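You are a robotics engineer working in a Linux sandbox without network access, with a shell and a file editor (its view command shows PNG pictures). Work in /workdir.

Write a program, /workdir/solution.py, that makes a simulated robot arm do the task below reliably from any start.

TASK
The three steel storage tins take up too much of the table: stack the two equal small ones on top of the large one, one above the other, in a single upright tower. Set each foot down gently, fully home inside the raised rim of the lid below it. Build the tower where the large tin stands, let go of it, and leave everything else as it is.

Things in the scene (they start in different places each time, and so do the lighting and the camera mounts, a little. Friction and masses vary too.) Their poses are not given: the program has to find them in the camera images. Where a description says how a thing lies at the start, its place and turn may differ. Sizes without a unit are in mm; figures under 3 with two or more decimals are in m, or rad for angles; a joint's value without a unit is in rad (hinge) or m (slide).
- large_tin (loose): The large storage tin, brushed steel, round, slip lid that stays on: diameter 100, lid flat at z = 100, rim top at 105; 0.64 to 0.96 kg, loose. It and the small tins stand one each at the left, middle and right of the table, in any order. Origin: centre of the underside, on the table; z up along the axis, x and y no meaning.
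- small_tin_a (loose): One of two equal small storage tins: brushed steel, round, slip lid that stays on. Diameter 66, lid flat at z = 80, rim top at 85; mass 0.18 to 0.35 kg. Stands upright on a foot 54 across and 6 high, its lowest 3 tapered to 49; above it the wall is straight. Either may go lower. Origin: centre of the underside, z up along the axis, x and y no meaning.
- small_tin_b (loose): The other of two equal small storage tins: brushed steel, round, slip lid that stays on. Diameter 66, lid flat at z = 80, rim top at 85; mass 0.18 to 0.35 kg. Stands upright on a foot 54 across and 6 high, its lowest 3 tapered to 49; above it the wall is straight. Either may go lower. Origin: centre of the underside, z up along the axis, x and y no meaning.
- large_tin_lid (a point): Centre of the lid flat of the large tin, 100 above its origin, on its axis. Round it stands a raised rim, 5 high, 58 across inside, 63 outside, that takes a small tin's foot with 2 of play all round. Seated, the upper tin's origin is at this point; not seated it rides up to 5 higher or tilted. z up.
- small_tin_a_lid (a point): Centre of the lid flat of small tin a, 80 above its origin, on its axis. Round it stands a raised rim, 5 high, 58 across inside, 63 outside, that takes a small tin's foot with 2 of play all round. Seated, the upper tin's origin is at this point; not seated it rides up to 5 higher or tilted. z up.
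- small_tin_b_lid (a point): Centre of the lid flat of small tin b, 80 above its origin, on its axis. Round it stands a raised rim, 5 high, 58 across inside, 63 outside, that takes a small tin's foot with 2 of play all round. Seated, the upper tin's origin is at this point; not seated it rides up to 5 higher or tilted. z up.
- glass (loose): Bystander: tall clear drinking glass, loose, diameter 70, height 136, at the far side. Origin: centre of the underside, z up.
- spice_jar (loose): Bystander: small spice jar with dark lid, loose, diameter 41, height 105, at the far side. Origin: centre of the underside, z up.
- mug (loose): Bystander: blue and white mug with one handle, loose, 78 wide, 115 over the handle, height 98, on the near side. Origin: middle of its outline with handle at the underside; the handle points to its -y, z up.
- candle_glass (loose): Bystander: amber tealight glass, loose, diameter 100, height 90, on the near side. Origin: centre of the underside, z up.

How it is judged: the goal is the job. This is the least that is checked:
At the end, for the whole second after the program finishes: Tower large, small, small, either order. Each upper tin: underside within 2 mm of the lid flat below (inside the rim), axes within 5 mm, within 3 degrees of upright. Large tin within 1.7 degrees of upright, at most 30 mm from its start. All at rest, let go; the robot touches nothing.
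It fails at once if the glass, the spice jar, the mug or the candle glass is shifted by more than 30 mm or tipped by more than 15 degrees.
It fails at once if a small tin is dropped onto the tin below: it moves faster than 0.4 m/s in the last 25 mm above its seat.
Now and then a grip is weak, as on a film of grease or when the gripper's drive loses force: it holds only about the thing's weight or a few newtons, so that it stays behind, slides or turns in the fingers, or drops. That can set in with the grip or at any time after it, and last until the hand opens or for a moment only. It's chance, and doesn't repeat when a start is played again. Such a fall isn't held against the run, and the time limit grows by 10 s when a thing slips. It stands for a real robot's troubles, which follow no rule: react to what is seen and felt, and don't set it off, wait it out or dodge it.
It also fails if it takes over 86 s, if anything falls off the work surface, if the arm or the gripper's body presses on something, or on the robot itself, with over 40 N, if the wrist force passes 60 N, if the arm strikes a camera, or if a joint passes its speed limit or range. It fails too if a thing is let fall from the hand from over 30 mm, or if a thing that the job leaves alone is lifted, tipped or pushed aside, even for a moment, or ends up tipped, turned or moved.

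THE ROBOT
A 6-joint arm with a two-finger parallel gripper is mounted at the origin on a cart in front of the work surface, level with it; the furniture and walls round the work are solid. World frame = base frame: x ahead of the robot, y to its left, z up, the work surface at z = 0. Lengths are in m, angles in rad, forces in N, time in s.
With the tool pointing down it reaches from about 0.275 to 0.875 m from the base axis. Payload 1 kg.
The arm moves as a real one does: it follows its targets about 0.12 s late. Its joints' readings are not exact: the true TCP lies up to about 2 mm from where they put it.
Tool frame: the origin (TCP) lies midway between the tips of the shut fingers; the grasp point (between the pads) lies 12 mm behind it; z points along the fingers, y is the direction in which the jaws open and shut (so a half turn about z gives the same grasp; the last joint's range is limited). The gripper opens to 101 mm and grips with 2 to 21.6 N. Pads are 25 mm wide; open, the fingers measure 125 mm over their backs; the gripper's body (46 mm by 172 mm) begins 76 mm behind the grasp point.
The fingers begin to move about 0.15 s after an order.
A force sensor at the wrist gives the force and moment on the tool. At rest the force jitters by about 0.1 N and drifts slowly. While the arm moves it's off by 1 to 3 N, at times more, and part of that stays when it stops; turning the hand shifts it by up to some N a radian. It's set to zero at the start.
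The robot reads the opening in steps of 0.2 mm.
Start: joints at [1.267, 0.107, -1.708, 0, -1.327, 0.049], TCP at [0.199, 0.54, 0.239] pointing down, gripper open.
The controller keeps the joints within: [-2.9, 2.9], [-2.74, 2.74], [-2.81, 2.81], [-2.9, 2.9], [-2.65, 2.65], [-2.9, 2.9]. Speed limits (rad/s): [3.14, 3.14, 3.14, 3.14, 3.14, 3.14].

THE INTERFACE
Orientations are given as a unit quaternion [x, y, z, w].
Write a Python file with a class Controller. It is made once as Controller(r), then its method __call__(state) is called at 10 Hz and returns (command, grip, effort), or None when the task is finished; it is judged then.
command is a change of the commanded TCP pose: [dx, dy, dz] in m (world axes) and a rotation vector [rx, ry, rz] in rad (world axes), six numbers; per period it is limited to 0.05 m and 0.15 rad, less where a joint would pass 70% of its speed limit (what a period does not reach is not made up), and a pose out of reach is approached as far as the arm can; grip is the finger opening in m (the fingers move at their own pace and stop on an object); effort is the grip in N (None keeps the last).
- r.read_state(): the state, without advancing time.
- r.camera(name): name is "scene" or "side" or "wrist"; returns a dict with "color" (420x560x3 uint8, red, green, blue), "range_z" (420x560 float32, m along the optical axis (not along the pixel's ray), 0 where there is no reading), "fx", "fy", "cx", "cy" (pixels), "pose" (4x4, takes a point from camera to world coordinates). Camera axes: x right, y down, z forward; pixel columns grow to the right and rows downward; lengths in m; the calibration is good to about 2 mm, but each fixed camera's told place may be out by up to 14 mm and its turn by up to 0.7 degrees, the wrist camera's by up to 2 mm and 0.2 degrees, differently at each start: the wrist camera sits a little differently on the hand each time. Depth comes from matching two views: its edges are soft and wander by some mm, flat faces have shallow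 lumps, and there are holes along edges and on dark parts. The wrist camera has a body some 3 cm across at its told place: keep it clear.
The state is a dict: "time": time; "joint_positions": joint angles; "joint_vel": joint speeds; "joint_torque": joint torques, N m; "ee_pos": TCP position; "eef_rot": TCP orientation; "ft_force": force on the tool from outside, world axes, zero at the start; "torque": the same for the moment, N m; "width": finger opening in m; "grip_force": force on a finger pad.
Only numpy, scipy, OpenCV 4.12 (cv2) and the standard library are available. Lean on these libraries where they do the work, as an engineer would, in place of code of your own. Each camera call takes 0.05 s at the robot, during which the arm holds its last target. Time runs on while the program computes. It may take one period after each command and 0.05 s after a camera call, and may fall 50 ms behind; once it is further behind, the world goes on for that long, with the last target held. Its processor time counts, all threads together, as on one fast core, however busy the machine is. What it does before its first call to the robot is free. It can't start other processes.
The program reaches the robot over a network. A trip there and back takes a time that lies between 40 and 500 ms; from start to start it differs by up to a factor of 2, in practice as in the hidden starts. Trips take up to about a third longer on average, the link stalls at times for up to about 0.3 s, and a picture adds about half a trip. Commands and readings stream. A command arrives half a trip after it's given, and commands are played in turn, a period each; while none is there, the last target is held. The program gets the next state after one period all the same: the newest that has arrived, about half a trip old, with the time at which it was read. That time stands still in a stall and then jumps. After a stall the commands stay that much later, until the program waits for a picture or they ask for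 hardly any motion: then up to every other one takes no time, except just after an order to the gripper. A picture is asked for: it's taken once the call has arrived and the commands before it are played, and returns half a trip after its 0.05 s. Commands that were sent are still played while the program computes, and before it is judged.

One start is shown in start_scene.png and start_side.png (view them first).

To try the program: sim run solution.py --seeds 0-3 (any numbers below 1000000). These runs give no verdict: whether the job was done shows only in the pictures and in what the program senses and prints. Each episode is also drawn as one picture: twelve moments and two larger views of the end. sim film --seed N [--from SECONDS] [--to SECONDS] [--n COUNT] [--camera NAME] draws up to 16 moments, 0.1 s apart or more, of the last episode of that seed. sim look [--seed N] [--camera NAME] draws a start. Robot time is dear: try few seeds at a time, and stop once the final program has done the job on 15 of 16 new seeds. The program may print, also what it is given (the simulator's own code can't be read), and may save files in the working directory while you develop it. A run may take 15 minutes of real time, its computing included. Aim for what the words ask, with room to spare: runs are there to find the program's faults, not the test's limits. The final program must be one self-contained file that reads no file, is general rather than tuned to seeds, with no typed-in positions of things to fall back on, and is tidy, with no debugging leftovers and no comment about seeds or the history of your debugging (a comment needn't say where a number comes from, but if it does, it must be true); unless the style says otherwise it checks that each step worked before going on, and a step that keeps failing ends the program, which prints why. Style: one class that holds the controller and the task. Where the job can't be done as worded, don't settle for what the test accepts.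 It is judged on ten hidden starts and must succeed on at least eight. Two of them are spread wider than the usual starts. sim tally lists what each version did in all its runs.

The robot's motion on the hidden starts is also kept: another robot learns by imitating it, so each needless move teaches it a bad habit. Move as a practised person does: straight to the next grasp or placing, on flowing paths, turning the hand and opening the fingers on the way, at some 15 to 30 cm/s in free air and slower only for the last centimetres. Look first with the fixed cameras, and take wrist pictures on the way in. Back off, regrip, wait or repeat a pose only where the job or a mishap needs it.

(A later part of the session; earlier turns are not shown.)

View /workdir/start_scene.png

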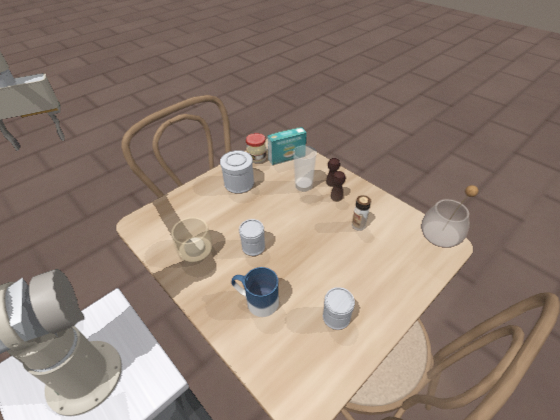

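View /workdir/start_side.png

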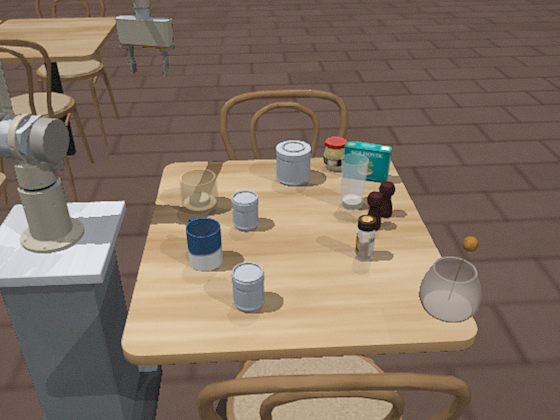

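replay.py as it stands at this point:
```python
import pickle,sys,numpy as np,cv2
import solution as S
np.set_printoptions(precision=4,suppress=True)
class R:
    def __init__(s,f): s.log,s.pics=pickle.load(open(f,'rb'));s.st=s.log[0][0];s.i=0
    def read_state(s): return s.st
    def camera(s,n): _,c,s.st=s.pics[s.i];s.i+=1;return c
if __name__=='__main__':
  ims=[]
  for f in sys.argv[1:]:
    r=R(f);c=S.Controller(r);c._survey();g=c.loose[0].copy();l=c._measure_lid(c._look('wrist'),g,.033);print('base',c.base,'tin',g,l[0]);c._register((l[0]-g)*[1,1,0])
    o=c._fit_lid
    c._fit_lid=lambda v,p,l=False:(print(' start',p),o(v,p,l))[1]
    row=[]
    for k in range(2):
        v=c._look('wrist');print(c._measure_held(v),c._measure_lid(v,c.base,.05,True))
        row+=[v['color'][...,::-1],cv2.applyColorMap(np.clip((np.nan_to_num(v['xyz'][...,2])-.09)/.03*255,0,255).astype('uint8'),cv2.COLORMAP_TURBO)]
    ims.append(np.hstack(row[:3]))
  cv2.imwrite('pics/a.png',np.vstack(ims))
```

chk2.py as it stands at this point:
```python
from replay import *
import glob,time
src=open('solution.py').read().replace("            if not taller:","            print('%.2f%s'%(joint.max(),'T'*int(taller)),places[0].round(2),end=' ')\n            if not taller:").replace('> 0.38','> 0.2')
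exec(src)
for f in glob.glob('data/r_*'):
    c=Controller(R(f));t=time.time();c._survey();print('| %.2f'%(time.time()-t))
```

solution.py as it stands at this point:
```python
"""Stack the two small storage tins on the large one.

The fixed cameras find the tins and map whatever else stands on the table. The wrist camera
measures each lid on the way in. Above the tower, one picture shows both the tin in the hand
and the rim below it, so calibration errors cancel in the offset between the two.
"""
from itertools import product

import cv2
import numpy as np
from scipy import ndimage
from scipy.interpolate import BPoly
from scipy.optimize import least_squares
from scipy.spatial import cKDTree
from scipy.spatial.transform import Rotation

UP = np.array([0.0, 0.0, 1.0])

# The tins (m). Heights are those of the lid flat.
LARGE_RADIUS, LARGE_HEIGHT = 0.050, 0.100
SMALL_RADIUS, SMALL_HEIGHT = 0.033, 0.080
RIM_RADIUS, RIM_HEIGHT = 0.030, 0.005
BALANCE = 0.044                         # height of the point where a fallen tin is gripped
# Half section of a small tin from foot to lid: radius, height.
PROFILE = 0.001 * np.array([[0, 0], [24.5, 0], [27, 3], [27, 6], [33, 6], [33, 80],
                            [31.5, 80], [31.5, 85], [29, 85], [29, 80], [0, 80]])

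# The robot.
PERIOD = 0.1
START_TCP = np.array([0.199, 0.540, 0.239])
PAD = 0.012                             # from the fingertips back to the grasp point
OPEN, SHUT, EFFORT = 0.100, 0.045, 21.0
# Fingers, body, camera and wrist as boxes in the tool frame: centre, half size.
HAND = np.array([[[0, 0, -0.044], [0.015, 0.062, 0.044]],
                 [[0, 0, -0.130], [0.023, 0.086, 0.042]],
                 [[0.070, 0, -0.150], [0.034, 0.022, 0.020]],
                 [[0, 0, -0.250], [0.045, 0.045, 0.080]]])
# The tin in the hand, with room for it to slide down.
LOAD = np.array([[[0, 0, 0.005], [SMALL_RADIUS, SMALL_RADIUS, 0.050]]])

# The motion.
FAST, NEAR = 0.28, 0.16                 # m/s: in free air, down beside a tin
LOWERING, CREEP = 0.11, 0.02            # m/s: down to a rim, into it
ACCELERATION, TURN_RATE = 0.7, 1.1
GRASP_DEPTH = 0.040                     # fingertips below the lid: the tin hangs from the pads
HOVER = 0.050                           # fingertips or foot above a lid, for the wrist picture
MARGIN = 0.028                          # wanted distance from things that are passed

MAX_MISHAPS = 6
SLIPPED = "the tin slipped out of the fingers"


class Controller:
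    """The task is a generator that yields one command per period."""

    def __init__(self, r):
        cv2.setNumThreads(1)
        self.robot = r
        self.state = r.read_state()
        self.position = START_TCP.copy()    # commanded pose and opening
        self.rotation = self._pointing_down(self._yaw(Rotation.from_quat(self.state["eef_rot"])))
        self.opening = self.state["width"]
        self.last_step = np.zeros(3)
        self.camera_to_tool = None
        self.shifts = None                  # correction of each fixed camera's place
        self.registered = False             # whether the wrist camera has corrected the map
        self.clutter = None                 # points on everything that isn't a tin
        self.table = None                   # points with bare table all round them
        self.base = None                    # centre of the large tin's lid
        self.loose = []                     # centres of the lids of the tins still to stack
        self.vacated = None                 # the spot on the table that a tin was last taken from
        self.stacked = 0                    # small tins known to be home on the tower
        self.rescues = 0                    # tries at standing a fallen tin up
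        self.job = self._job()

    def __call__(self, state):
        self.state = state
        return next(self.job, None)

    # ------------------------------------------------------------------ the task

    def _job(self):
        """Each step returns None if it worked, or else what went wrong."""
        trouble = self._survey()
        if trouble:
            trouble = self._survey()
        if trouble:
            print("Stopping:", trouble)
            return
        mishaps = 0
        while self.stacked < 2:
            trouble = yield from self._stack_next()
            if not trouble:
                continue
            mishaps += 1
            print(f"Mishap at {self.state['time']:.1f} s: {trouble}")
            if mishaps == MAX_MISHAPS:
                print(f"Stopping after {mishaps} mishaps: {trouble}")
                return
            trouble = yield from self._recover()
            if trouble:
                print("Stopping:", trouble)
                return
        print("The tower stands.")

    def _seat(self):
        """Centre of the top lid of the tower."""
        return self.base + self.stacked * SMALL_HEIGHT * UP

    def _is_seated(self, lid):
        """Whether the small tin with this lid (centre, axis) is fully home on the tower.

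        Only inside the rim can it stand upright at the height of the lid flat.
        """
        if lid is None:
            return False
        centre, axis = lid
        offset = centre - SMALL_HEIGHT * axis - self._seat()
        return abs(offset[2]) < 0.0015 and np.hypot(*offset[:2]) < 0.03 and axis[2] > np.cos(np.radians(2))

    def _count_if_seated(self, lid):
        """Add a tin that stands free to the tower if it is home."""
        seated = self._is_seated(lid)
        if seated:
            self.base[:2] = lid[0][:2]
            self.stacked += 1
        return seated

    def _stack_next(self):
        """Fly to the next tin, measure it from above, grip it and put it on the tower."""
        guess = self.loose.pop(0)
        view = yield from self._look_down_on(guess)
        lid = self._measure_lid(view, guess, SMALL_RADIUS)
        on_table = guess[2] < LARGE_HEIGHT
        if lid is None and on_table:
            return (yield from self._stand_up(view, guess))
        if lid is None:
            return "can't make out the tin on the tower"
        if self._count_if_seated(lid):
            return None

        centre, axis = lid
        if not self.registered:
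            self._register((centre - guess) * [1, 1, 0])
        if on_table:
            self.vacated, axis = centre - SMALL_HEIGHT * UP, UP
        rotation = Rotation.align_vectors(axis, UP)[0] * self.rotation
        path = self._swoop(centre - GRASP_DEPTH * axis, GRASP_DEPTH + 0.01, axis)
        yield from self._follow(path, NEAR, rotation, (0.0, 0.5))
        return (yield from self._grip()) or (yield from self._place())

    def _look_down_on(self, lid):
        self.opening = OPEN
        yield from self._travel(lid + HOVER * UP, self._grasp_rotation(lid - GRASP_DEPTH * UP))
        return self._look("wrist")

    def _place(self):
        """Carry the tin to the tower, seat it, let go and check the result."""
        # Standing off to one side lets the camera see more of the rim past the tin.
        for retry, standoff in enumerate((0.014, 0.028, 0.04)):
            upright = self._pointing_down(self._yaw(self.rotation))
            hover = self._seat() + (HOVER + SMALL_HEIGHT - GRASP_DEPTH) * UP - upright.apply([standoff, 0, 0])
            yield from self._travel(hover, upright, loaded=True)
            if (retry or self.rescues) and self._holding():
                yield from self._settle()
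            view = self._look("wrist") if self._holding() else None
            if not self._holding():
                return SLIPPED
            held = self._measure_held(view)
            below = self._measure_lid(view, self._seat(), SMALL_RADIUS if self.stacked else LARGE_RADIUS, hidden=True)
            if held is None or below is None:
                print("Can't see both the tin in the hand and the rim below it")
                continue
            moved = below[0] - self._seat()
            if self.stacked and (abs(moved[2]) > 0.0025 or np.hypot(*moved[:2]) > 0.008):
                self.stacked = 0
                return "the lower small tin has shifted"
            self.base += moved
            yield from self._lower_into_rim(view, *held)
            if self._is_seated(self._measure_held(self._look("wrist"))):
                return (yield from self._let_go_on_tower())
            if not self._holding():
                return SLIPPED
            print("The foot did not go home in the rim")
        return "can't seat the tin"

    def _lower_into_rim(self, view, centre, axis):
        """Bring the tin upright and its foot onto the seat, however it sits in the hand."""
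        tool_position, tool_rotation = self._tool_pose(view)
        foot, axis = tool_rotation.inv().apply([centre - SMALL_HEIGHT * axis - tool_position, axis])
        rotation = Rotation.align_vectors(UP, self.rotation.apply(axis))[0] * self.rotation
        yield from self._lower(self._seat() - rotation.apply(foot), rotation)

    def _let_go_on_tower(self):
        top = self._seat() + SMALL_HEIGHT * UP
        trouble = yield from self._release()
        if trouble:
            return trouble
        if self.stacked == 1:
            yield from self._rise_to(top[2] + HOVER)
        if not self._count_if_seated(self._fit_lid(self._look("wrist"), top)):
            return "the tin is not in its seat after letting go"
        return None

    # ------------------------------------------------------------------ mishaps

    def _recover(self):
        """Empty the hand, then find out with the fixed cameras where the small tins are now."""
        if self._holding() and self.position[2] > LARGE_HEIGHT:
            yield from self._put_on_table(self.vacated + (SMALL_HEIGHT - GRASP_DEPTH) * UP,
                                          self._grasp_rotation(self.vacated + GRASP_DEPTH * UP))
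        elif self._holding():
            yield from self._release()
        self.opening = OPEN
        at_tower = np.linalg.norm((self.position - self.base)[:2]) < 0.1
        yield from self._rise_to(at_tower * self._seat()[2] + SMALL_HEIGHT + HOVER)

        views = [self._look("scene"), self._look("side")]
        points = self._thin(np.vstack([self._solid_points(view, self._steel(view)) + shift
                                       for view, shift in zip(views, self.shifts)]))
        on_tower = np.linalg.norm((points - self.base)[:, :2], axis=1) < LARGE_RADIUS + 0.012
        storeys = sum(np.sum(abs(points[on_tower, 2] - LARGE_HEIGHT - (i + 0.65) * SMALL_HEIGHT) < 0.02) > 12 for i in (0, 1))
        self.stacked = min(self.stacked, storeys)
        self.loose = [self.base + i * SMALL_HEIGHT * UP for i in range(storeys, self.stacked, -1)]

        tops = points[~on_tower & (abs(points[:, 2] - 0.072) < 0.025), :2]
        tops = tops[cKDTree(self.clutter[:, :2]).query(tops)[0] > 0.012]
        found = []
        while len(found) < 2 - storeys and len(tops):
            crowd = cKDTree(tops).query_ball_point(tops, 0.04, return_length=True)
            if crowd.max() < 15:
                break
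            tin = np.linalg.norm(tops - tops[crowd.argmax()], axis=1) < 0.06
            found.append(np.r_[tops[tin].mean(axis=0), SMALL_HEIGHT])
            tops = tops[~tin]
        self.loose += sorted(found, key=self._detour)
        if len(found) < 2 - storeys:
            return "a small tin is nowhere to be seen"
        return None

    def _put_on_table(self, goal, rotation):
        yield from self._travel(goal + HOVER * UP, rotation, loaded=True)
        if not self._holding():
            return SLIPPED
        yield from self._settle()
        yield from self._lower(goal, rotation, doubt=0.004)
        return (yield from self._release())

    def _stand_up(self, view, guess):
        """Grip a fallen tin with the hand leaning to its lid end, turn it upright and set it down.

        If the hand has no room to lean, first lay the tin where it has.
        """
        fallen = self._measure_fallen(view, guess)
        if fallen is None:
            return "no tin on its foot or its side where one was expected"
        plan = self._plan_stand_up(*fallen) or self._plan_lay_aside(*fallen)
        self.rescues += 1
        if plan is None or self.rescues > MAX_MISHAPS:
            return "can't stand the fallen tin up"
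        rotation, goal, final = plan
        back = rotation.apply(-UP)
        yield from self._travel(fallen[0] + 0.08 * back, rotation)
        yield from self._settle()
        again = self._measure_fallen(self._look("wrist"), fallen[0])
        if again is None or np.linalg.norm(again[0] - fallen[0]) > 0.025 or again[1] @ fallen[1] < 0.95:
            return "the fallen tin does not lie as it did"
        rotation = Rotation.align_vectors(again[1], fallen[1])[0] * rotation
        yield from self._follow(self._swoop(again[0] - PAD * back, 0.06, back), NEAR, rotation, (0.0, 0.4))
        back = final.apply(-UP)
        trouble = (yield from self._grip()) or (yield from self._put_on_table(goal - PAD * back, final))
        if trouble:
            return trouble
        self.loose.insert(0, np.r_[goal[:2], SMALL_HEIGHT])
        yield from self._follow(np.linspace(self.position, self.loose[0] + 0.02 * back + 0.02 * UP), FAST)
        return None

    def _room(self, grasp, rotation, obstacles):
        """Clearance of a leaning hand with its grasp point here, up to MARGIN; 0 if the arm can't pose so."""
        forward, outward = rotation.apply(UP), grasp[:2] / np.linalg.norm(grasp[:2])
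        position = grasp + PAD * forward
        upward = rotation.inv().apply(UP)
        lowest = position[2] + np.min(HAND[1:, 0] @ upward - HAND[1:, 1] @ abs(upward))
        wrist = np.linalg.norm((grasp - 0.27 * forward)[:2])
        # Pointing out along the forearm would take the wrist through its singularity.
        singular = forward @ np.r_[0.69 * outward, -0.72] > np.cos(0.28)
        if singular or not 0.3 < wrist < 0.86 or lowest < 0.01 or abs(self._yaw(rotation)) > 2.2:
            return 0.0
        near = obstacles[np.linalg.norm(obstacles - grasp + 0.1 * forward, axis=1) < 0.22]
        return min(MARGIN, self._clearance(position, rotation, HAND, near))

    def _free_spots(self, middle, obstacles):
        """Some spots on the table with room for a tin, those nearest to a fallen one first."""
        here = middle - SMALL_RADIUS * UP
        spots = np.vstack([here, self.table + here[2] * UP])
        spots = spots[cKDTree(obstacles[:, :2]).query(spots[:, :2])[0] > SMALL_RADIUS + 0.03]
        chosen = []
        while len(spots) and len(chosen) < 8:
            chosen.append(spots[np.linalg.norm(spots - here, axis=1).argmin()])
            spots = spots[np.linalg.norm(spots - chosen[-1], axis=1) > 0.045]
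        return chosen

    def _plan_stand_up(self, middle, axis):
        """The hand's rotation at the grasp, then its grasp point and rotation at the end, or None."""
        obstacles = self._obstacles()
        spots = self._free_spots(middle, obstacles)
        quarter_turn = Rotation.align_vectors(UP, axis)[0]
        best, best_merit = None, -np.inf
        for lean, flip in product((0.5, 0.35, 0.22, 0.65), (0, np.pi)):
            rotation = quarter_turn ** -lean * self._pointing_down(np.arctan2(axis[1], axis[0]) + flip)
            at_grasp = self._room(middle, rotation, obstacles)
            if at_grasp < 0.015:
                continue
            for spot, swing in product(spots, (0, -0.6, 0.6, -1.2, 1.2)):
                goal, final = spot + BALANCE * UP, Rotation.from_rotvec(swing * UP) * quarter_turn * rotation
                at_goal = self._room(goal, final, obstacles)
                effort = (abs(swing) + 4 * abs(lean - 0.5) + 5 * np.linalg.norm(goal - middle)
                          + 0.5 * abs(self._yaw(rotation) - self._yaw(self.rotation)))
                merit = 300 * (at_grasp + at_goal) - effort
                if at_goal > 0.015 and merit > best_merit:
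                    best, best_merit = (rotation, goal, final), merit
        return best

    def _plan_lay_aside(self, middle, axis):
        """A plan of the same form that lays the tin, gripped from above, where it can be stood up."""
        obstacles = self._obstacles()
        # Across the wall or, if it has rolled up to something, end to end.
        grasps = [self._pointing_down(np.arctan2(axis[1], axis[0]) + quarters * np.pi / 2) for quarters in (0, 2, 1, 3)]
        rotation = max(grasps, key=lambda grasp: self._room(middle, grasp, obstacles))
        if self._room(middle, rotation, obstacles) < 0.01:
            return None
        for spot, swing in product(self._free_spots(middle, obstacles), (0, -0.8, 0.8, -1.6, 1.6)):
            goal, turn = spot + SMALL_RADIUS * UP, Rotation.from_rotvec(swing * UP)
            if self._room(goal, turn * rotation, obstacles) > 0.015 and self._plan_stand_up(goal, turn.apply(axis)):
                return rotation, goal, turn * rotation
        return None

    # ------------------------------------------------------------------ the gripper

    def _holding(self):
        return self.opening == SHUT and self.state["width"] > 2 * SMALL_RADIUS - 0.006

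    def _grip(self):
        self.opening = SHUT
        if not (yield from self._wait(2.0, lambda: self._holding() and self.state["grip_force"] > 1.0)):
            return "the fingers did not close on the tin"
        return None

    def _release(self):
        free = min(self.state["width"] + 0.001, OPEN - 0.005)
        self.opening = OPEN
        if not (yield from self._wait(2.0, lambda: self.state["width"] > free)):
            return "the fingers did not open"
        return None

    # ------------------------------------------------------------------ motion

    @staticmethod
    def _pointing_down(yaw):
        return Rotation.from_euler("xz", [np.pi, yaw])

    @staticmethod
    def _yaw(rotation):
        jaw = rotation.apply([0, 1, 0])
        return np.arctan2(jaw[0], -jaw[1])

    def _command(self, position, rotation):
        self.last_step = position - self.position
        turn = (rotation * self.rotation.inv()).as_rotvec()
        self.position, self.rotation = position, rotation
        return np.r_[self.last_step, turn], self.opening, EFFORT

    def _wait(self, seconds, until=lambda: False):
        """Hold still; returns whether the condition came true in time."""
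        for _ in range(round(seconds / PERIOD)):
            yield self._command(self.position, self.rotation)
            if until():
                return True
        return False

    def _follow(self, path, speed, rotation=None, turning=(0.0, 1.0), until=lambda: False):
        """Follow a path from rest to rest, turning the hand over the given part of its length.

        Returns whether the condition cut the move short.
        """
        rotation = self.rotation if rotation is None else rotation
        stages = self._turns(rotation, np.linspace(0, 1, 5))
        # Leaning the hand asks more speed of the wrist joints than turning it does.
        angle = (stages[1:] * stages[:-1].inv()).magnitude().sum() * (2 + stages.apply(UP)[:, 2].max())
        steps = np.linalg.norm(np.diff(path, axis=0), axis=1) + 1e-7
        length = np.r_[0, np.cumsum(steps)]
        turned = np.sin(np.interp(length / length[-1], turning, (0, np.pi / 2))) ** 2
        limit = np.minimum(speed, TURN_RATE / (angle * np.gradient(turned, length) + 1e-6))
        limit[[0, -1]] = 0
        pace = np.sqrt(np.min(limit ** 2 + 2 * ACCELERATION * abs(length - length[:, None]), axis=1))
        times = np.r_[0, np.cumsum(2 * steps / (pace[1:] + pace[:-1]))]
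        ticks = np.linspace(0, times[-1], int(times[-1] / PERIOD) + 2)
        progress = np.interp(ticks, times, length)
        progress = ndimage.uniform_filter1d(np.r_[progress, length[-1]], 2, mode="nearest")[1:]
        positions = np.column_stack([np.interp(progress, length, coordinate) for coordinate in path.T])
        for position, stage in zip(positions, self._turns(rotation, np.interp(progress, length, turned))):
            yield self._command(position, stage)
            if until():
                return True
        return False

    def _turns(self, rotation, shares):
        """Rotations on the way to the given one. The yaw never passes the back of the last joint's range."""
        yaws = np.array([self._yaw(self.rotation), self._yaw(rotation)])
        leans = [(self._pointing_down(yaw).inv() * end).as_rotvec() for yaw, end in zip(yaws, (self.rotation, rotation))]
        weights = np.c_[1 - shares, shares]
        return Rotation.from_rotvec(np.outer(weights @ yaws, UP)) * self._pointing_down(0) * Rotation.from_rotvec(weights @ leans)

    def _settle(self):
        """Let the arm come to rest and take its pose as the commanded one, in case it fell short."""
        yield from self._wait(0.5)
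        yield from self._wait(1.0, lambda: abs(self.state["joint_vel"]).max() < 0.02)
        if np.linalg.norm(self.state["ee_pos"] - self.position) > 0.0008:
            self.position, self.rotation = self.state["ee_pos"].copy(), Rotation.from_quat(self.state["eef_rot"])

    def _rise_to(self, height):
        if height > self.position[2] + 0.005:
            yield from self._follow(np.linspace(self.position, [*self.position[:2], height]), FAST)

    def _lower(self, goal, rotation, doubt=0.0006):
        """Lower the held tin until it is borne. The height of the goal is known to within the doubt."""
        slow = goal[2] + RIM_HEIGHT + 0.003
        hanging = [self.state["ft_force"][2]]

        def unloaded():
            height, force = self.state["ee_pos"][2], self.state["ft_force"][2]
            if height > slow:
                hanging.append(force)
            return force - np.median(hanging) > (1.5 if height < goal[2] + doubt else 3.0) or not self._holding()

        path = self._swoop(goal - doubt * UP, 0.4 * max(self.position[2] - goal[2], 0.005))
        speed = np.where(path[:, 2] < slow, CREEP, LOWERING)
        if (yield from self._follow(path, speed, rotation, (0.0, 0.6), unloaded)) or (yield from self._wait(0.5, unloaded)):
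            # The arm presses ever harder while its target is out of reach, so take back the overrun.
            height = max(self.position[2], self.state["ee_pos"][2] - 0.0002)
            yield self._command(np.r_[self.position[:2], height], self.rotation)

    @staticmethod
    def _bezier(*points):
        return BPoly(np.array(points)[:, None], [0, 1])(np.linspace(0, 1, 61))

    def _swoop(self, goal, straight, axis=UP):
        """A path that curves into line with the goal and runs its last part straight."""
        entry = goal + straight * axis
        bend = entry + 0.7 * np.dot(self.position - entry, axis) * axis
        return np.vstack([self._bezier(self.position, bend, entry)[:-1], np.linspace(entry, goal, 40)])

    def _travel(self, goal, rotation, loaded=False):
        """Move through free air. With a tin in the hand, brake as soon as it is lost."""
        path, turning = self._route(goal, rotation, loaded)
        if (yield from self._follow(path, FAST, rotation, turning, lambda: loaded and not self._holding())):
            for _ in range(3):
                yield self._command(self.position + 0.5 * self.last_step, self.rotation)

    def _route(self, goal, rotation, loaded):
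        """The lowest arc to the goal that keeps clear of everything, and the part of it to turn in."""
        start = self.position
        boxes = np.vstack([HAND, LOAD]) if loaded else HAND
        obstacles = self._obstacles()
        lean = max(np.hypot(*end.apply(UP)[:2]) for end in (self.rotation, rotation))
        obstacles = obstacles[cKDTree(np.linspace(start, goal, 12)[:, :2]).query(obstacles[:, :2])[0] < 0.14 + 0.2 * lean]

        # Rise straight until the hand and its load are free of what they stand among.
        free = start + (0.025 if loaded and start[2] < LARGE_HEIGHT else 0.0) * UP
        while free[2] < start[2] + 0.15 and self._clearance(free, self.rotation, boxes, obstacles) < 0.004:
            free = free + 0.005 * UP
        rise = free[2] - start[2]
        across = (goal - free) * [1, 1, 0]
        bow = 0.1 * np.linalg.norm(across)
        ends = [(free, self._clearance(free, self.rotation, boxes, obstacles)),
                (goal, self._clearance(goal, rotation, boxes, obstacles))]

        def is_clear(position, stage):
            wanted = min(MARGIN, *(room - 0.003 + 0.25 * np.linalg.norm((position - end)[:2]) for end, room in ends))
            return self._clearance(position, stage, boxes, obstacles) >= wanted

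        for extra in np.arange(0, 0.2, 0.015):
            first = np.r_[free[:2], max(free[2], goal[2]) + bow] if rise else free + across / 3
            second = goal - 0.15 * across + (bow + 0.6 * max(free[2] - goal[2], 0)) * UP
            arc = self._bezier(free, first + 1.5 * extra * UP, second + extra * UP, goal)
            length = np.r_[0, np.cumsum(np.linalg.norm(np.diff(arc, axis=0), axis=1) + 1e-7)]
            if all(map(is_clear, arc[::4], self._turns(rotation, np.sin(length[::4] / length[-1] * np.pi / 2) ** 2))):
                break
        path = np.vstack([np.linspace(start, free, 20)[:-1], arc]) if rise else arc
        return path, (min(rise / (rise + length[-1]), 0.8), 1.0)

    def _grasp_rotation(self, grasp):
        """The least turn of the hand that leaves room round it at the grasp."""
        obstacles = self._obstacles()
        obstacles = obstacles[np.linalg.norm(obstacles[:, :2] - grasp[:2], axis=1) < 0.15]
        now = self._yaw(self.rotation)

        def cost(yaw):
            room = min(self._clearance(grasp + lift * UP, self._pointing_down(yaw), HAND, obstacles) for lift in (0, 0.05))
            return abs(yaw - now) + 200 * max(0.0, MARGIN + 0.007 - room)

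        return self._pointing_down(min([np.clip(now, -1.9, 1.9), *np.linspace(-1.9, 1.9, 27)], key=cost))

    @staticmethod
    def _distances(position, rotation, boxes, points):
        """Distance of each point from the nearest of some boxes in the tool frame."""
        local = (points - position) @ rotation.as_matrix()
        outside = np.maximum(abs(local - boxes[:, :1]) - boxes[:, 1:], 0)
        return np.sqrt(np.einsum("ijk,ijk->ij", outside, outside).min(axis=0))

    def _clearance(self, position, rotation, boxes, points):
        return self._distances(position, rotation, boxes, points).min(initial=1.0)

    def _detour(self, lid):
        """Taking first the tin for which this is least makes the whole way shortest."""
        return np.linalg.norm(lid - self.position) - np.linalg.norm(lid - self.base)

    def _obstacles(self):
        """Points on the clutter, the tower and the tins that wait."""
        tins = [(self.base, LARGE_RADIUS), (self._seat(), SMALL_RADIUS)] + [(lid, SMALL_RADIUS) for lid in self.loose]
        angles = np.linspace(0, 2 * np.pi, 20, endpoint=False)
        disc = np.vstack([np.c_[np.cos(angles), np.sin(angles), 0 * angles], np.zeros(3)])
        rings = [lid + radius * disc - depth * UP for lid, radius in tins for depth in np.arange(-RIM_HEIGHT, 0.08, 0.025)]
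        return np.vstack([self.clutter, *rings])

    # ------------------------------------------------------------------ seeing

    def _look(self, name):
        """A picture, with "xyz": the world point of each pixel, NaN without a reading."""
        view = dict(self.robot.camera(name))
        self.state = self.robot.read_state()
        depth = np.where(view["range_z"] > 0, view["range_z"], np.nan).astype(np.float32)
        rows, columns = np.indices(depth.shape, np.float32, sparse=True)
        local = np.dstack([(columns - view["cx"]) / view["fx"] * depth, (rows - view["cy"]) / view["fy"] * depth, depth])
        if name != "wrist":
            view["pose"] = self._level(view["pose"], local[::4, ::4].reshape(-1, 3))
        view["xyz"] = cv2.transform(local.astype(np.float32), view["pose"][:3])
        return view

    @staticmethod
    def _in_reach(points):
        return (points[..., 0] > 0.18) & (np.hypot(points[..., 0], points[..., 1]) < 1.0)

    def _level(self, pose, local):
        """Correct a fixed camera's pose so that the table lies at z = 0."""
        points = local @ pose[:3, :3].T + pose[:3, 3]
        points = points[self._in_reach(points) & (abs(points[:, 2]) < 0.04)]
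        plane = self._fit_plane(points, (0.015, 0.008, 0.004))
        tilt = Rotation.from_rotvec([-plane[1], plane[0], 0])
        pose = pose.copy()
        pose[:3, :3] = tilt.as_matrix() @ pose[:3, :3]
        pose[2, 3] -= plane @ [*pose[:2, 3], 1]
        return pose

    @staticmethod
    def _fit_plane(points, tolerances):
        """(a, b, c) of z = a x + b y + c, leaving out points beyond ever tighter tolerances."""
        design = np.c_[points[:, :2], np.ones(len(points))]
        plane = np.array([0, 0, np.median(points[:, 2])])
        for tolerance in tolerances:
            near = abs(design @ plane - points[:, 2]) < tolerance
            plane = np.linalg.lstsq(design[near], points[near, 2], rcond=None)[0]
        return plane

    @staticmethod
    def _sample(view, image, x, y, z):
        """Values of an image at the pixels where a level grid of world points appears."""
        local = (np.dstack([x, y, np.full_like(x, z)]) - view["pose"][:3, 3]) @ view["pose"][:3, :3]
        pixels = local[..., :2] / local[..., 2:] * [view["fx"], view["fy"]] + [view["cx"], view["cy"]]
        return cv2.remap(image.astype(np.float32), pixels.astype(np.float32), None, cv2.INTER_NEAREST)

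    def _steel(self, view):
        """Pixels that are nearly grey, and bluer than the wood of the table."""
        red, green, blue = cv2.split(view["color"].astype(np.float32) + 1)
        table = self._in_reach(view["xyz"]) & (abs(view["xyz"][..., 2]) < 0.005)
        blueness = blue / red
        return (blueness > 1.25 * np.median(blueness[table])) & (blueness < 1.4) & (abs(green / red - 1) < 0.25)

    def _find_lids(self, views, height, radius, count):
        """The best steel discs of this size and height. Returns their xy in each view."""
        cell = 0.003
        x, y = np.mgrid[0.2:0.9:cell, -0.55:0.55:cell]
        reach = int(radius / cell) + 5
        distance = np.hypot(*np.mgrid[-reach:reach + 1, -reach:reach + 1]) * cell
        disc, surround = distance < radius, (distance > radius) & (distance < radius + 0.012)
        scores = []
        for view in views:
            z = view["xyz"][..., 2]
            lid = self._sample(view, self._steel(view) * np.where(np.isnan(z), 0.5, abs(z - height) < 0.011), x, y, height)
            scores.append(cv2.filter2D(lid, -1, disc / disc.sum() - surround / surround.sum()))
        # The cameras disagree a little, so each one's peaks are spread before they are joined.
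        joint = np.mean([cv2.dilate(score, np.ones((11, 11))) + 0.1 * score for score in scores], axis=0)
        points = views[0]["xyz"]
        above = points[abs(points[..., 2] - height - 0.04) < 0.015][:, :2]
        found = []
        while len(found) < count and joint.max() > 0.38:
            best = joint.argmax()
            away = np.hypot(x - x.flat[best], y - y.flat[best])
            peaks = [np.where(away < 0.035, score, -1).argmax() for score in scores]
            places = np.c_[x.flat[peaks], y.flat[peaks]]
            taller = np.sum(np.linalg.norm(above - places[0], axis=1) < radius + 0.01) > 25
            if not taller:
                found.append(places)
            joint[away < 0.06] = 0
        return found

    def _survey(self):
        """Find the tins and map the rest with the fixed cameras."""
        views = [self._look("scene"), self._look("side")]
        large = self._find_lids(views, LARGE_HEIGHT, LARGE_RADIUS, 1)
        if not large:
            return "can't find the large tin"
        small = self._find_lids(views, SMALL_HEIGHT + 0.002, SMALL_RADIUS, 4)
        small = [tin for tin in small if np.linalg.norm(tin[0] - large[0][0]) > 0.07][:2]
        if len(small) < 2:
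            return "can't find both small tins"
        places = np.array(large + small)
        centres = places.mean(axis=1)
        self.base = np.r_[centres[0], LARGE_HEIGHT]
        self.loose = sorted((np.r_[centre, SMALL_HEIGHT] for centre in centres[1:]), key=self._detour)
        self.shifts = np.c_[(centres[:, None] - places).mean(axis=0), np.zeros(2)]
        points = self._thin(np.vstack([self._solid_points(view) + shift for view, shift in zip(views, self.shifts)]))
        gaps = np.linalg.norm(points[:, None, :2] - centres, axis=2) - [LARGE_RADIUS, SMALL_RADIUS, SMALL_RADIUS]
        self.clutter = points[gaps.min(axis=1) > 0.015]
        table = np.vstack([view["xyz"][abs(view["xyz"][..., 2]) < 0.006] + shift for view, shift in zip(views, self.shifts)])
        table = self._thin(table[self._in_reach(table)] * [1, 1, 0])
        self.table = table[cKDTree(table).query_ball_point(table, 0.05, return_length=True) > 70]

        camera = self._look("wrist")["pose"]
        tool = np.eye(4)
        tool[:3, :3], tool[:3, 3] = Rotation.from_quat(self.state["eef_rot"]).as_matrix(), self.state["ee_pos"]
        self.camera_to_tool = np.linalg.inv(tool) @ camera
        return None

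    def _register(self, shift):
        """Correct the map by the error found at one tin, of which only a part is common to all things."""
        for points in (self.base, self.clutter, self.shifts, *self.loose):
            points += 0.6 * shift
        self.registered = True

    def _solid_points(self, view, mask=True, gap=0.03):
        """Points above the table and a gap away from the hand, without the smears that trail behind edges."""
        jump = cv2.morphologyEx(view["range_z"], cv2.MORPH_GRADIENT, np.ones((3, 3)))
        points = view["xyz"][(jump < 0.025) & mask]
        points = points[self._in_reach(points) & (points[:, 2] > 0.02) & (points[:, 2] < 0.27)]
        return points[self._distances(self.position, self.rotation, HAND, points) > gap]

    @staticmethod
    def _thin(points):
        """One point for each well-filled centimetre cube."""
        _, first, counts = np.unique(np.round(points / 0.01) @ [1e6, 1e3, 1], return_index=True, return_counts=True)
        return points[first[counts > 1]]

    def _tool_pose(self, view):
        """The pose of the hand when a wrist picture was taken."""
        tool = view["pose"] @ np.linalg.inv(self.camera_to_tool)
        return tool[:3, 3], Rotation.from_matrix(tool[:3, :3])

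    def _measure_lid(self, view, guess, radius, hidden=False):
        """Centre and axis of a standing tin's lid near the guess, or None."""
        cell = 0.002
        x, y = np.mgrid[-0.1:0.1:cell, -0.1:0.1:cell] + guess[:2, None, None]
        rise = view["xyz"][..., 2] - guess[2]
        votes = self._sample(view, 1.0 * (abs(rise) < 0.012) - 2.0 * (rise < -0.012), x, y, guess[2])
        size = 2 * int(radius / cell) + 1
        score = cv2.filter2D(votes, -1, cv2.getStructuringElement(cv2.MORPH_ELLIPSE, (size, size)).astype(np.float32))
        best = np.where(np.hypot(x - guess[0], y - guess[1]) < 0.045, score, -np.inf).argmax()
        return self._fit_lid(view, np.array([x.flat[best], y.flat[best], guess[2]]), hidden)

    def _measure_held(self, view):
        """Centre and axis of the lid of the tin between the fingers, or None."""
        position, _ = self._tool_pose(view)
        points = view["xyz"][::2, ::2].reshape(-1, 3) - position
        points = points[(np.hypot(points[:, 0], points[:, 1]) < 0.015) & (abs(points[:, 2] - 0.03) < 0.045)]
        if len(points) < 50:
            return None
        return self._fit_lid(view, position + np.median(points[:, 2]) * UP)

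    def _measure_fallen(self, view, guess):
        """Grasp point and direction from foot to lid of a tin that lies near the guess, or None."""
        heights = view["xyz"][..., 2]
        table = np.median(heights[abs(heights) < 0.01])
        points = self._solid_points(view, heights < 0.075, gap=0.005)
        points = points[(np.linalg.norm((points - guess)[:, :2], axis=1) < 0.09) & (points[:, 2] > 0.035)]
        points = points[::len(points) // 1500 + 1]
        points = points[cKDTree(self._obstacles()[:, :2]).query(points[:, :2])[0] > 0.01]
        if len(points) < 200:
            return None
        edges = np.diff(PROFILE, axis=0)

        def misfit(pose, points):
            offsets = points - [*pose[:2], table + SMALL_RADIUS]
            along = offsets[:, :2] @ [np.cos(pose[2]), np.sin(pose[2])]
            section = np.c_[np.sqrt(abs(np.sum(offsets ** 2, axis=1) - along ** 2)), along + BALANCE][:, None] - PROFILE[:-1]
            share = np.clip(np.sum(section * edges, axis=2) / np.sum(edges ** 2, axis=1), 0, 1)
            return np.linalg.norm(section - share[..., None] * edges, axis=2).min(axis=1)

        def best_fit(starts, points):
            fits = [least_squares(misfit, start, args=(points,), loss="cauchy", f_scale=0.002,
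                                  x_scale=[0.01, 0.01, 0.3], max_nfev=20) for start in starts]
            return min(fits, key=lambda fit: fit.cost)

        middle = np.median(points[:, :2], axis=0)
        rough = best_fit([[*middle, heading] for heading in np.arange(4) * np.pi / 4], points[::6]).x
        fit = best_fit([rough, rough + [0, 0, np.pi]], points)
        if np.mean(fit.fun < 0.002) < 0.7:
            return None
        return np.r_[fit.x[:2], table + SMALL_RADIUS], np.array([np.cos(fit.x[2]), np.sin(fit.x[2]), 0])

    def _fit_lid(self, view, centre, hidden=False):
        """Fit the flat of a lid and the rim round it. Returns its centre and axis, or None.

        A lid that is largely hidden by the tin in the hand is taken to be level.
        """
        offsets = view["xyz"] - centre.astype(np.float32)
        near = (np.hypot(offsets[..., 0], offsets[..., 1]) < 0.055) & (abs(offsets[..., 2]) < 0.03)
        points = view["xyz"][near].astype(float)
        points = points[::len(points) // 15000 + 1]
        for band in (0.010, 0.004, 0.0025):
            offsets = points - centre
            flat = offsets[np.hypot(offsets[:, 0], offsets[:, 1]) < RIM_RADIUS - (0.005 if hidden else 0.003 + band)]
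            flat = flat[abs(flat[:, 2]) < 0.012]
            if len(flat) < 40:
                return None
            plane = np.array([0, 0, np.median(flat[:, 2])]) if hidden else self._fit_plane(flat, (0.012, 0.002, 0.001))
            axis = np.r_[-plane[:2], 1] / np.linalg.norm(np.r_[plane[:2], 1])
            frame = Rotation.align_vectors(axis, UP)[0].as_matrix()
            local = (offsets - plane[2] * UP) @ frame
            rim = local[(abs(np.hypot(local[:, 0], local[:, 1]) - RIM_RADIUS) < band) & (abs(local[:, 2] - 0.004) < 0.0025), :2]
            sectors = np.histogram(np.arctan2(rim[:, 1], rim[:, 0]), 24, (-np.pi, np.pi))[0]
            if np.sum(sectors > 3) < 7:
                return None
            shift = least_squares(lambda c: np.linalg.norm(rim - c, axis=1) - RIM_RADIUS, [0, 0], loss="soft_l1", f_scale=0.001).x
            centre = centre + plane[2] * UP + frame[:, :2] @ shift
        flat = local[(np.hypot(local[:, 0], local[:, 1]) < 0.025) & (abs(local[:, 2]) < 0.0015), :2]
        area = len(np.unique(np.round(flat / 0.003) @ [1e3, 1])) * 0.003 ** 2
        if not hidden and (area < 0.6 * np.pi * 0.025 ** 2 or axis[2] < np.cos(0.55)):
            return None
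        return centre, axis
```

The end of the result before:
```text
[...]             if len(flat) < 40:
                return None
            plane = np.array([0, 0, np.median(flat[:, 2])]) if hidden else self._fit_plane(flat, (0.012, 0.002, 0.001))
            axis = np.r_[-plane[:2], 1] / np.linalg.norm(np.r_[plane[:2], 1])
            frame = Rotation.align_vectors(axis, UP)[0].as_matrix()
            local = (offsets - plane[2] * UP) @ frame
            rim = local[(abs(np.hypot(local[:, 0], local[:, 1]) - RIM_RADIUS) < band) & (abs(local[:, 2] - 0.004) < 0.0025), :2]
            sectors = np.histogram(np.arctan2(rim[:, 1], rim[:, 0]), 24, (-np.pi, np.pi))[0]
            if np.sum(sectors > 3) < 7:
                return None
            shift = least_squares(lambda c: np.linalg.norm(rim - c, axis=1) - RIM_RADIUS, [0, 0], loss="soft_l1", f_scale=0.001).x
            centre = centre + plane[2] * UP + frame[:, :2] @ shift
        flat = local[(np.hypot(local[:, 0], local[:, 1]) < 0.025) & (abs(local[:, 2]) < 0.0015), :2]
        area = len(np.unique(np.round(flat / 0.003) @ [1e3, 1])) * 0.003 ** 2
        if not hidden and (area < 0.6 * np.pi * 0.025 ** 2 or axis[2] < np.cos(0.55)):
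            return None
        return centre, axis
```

```bash
cd /workdir; cat edh.py - > ed6.py <<'E'
rep("        above = points[abs(points[..., 2] - height - 0.04) < 0.015][:, :2]","        above = points[(points[..., 2] > height + 0.011) & (points[..., 2] < height + 0.06)][:, :2]")
rep("< radius + 0.01) > 25\n","< radius + 0.005) > 25\n")
rep("            taller = np","            # The inside of a mug or glass can pass for a lid, but has a brim above it.\n            taller = np")
open('solution.py','w').write(s)
E
python3 ed6.py; sed -i "s/'%.2f%s'%(joint.max(),'T'\*int(taller))/'%.2f:%d'%(joint.max(),np.sum(np.linalg.norm(above - places[0], axis=1) < radius + 0.005))/" chk2.py; python3 chk2.py
```

```text
0.85:0 [ 0.66 -0.19] 0.84:0 [0.63 0.09] 0.74:0 [0.54 0.21] 0.35:411 [ 0.64 -0.21] 0.32:215 [0.79 0.14] 0.22:217 [ 0.66 -0.24] | 0.09
0.90:0 [ 0.65 -0.26] 0.83:0 [ 0.6  -0.08] 0.66:0 [0.56 0.25] 0.35:175 [0.73 0.18] 0.22:311 [ 0.64 -0.31] | 0.08
0.83:0 [ 0.61 -0.02] 0.80:0 [ 0.54 -0.12] 0.76:0 [0.45 0.13] 0.40:303 [ 0.59 -0.03] 0.36:172 [0.67 0.01] 0.29:0 [ 0.37 -0.17] 0.23:2 [ 0.36 -0.14] | 0.08
0.86:0 [ 0.54 -0.13] 0.61:0 [0.66 0.07] 0.56:0 [0.4  0.33] 0.24:132 [0.78 0.14] 0.24:262 [ 0.58 -0.14] | 0.08
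0.81:0 [0.49 0.15] 0.79:0 [0.67 0.03] 0.77:0 [ 0.46 -0.14] 0.44:257 [0.46 0.12] 0.29:133 [0.73 0.15] 0.23:27 [ 0.85 -0.32] | 0.08
0.82:0 [ 0.59 -0.03] 0.84:0 [ 0.49 -0.12] 0.64:0 [0.56 0.25] 0.39:323 [ 0.58 -0.05] 0.32:204 [0.76 0.13] 0.20:0 [0.9  0.25] | 0.08
0.86:0 [ 0.58 -0.1 ] 0.80:0 [0.47 0.13] 0.80:0 [0.69 0.09] 0.45:0 [ 0.36 -0.08] 0.42:0 [ 0.34 -0.13] | 0.09
0.89:0 [ 0.53 -0.2 ] 0.81:0 [0.48 0.2 ] 0.79:0 [ 0.67 -0.02] 0.36:359 [0.73 0.18] 0.27:466 [ 0.5  -0.22] | 0.10
0.76:0 [0.56 0.28] 0.80:0 [ 0.57 -0.27] 0.76:0 [0.51 0.12] 0.47:212 [0.54 0.26] 0.29:224 [0.75 0.13] | 0.10
0.90:0 [ 0.54 -0.15] 0.82:0 [0.61 0.12] 0.81:0 [0.51 0.08] 0.27:258 [0.74 0.18] 0.24:410 [ 0.57 -0.16] | 0.08
0.83:0 [ 0.65 -0.05] 0.86:0 [ 0.49 -0.18] 0.54:0 [0.6  0.26] 0.43:0 [ 0.37 -0.11] 0.38:0 [ 0.34 -0.17] | 0.08
0.93:0 [ 0.63 -0.21] 0.76:0 [0.58 0.07] 0.66:0 [0.42 0.3 ] 0.32:428 [ 0.6  -0.23] | 0.08
0.66:0 [0.54 0.3 ] 0.85:0 [ 0.53 -0.19] 0.77:0 [0.54 0.05] 0.48:227 [0.53 0.28] 0.27:219 [0.77 0.12] 0.25:10 [0.57 0.36] | 0.08
0.86:0 [ 0.5  -0.16] 0.80:0 [0.7  0.03] 0.78:0 [0.48 0.17] 0.37:277 [0.76 0.15] 0.31:461 [ 0.47 -0.18] 0.29:0 [ 0.34 -0.16] 0.24:0 [ 0.32 -0.12] | 0.08
0.84:0 [ 0.6  -0.03] 0.80:0 [ 0.64 -0.15] 0.69:0 [0.6 0.2] 0.37:0 [ 0.33 -0.13] 0.35:0 [ 0.36 -0.09] | 0.09
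```

```bash
cd /workdir; cat > chk3.py <<'E'
from replay import *
import glob
src=open('solution.py').read().replace("            if not taller:","""            if not taller:
                o=[]
                for v,p in zip(views,places):
                    k=np.hypot(x-p[0],y-p[1])<radius*.7;z=v['xyz'][...,2];g=v['color'][...,1];t=np.median(g[self._in_reach(v['xyz'])&(abs(z)<.005)])
                    o+=[np.median(self._sample(v,g,x,y,height)[k])/t,self._sample(v,abs(z-height)<.011,x,y,height)[k].mean()]
                print('%.2f'%joint.max(),np.round(o,2),end=' ')
            if not taller:""").replace('> 0.38','> 0.28')
exec(src)
for f in glob.glob('data/r_*'):
    Controller(R(f))._survey();print()
E
python3 chk3.py
```

```text
0.85 [1.15 1.   1.16 1.  ] 0.84 [1.14 1.   1.15 1.  ] 0.74 [1.14 1.   1.1  0.98] 
0.90 [1.09 1.   1.11 1.  ] 0.83 [1.09 0.99 1.1  1.  ] 0.66 [1.08 0.98 0.84 0.86] 
0.83 [1.31 1.   1.12 1.  ] 0.80 [1.3  1.   1.11 0.99] 0.76 [1.22 0.99 1.11 0.94] 0.29 [0.4  0.06 0.54 0.82] 
0.86 [1.04 1.   1.05 1.  ] 0.61 [1.04 0.99 0.97 0.66] 0.56 [1.04 0.91 0.78 0.64] 
0.81 [1.03 1.   1.05 1.  ] 0.79 [1.03 0.99 1.01 0.9 ] 0.77 [1.03 1.   1.05 1.  ] 
0.82 [1.1  1.   1.11 1.  ] 0.84 [1.13 1.   1.13 1.  ] 0.64 [1.12 0.94 1.1  0.82] 
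0.86 [1.02 1.   1.02 0.99] 0.80 [1.01 1.   1.01 1.  ] 0.80 [1.01 0.98 1.02 1.  ] 0.45 [0.53 0.48 0.53 0.94] 0.42 [0.57 0.36 0.54 0.76] 
0.89 [1.06 1.   1.06 1.  ] 0.81 [1.03 0.99 0.73 1.  ] 0.79 [1.03 1.   1.03 0.98] 
0.76 [1.04 0.99 1.05 0.99] 0.80 [1.05 0.99 1.05 1.  ] 0.76 [1.05 1.   1.05 1.  ] 
0.90 [1.09 1.   1.1  1.  ] 0.82 [1.08 1.   1.09 1.  ] 0.81 [1.08 1.   1.09 0.99] 
0.83 [1.12 1.   1.11 1.  ] 0.86 [1.13 0.99 1.12 0.99] 0.54 [1.12 0.95 1.04 0.62] 0.43 [0.54 0.49 0.45 0.82] 0.38 [0.47 0.4  0.44 0.76] 
0.93 [1.16 1.   1.14 1.  ] 0.76 [1.13 1.   1.13 0.99] 0.66 [1.13 0.97 0.98 0.76] 
0.66 [1.02 1.   1.02 0.86] 0.85 [1.04 1.   1.04 1.  ] 0.77 [1.03 0.99 1.03 0.98] 
0.86 [1.08 0.99 1.07 1.  ] 0.80 [1.08 0.99 1.09 0.98] 0.78 [1.09 0.99 0.96 0.98] 0.29 [0.31 0.3  0.41 0.74] 
0.84 [1.03 0.99 1.04 1.  ] 0.80 [1.02 0.99 1.03 0.98] 0.69 [1.02 0.99 1.03 0.57] 0.37 [0.41 0.35 0.4  0.77] 0.35 [0.41 0.42 0.4  0.68]
```

```bash
cd /workdir; cat edh.py - > ed7.py <<'E'
between("    def _steel(","    def _find_lids",'''    def _relative_to_table(self, view, image):
        """An image divided by its typical value on the table, which takes out the lighting."""
        return image / np.median(image[self._in_reach(view["xyz"]) & (abs(view["xyz"][..., 2]) < 0.005)])

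    def _steel(self, view):
        """Pixels that are nearly grey, and bluer than the wood of the table."""
        red, green, blue = cv2.split(view["color"].astype(np.float32) + 1)
        return (self._relative_to_table(view, blue / red) > 1.25) & (blue / red < 1.4) & (abs(green / red - 1) < 0.25)

''')
rep('''            lid = self._sample(view, self._steel(view) * np.where(np.isnan(z), 0.5, abs(z - height) < 0.011), x, y, height)
''','''            shine = self._steel(view) * np.minimum(self._relative_to_table(view, view["color"][..., 1]), 1)
            lid = self._sample(view, shine * np.where(np.isnan(z), 0.5, abs(z - height) < 0.011), x, y, height)
''')
rep("The inside of a mug or glass","The inside of a glass")
rep('''        storeys = sum(np.sum(abs(points[on_tower, 2] - LARGE_HEIGHT - (i + 0.65) * SMALL_HEIGHT) < 0.02) > 12 for i in (0, 1))
''','''        levels = (points[on_tower, 2] - LARGE_HEIGHT) / SMALL_HEIGHT
        storeys = sum(np.sum(abs(levels - level) < 0.25) > 12 for level in (0.65, 1.65))
''')
rep('''            rim = local[(abs(np.hypot(local[:, 0], local[:, 1]) - RIM_RADIUS) < band) & (abs(local[:, 2] - 0.004) < 0.0025), :2]
''','''            radii = np.hypot(local[:, 0], local[:, 1])
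            rim = local[(abs(radii - RIM_RADIUS) < band) & (abs(local[:, 2] - 0.004) < 0.0025), :2]
''')
rep("flat = local[(np.hypot(local[:, 0], local[:, 1]) < 0.025)","flat = local[(radii < 0.025)")
rep('[0, 0], loss="soft_l1"','[0, 0],\n                                  loss="soft_l1"')
open('solution.py','w').write(s)
E
python3 ed7.py; python3 chk2.py | cut -c1-130; sim run solution.py --seeds 100-107
```

```text
0.83:0 [ 0.66 -0.19] 0.82:0 [0.63 0.09] 0.71:0 [0.54 0.21] 0.27:215 [0.79 0.14] 0.26:411 [ 0.64 -0.21] | 0.10
0.86:0 [ 0.65 -0.26] 0.80:0 [ 0.6  -0.08] 0.61:0 [0.57 0.25] 0.30:175 [0.73 0.18] | 0.10
0.81:0 [ 0.61 -0.02] 0.78:0 [ 0.54 -0.12] 0.75:0 [0.45 0.13] 0.36:172 [0.67 0.01] 0.35:303 [ 0.59 -0.03] | 0.10
0.81:0 [ 0.54 -0.13] 0.59:0 [0.66 0.07] 0.53:0 [0.4  0.33] | 0.10
0.78:0 [0.49 0.15] 0.77:0 [ 0.46 -0.14] 0.76:0 [0.67 0.03] 0.34:257 [0.46 0.12] 0.28:133 [0.73 0.15] 0.22:26 [ 0.85 -0.33] | 0.09
0.80:0 [ 0.59 -0.03] 0.82:0 [ 0.49 -0.12] 0.61:0 [0.56 0.25] 0.29:294 [ 0.57 -0.06] 0.28:204 [0.76 0.13] | 0.09
0.83:0 [ 0.58 -0.1 ] 0.79:0 [0.47 0.13] 0.78:0 [0.69 0.09] 0.32:128 [0.77 0.17] 0.30:343 [ 0.56 -0.13] 0.25:0 [ 0.35 -0.08] 0.23:0
0.85:0 [ 0.53 -0.19] 0.72:0 [ 0.67 -0.02] 0.67:0 [0.49 0.2 ] 0.26:359 [0.73 0.18] | 0.10
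0.72:0 [0.56 0.28] 0.78:0 [ 0.57 -0.27] 0.75:0 [0.51 0.12] 0.35:212 [0.54 0.26] 0.28:224 [0.75 0.13] | 0.10
0.87:0 [ 0.54 -0.15] 0.81:0 [0.61 0.12] 0.80:0 [0.51 0.08] 0.23:258 [0.74 0.18] | 0.08
0.79:0 [ 0.65 -0.05] 0.83:0 [ 0.49 -0.18] 0.50:0 [0.61 0.26] 0.25:303 [ 0.63 -0.08] 0.24:88 [0.77 0.12] | 0.09
0.90:0 [ 0.63 -0.21] 0.75:0 [0.58 0.07] 0.62:0 [0.42 0.3 ] | 0.09
0.61:0 [0.55 0.3 ] 0.84:0 [ 0.53 -0.19] 0.72:0 [0.54 0.05] 0.28:227 [0.53 0.28] 0.22:13 [0.57 0.36] 0.22:219 [0.77 0.12] | 0.09
0.83:0 [ 0.5  -0.16] 0.78:0 [0.7  0.03] 0.72:0 [0.48 0.18] 0.28:277 [0.76 0.15] | 0.08
0.80:0 [ 0.6  -0.03] 0.77:0 [ 0.64 -0.15] 0.66:0 [0.6 0.2] 0.21:256 [0.77 0.15] | 0.09
seed 100: ran (23.01 s, 0.1 s of it while the program computed)
  peaks (forces smoothed over 0.04 s; joint_speed as a share of its limit): {'wrist_N': 4.72, 'joint_speed': 0.17}
  printed:
    The tower stands.
seed 101: ran (25.02 s, 0.11 s of it while the program computed)
  peaks (forces smoothed over 0.04 s; joint_speed as a share of its limit): {'wrist_N': 4.85, 'joint_speed': 0.45}
  printed:
    Mishap at 15.1 s: the tin slipped out of the fingers
    The tower stands.
seed 102: ran (21.57 s, 0.1 s of it while the program computed)
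  peaks (forces smoothed over 0.04 s; joint_speed as a share of its limit): {'wrist_N': 4.4, 'joint_speed': 0.2}
  printed:
    The tower stands.
seed 103: ran (27.02 s, 0.11 s of it while the program computed)
  peaks (forces smoothed over 0.04 s; joint_speed as a share of its limit): {'wrist_N': 4.43, 'joint_speed': 0.22}
  printed:
    Mishap at 15.9 s: the tin slipped out of the fingers
    The tower stands.
seed 104: ran (23.6 s, 0.11 s of it while the program computed)
  peaks (forces smoothed over 0.04 s; joint_speed as a share of its limit): {'wrist_N': 4.98, 'joint_speed': 0.17}
  printed:
    Mishap at 13.6 s: the tin slipped out of the fingers
    The tower stands.
seed 105: ran (21.31 s, 0.09 s of it while the program computed)
  peaks (forces smoothed over 0.04 s; joint_speed as a share of its limit): {'wrist_N': 4.33, 'joint_speed': 0.2}
  printed:
    The tower stands.
seed 106: ran (26.81 s, 0.08 s of it while the program computed)
  peaks (forces smoothed over 0.04 s; joint_speed as a share of its limit): {'wrist_N': 4.21, 'joint_speed': 0.16}
  printed:
    Mishap at 7.2 s: the tin slipped out of the fingers
    The tower stands.
seed 107: ran (21.39 s, 0.1 s of it while the program computed)
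  peaks (forces smoothed over 0.04 s; joint_speed as a share of its limit): {'wrist_N': 4.56, 'joint_speed': 0.2}
  printed:
    The tower stands.
seed 100 drawn, picture: /workdir/pics/film_32_100.png
seed 101 drawn, picture: /workdir/pics/film_32_101.png
seed 102 drawn, picture: /workdir/pics/film_32_102.png
seed 103 drawn, picture: /workdir/pics/film_32_103.png
seed 104 drawn, picture: /workdir/pics/film_32_104.png
seed 105 drawn, picture: /workdir/pics/film_32_105.png
seed 106 drawn, picture: /workdir/pics/film_32_106.png
seed 107 drawn, picture: /workdir/pics/film_32_107.png
8 run
```

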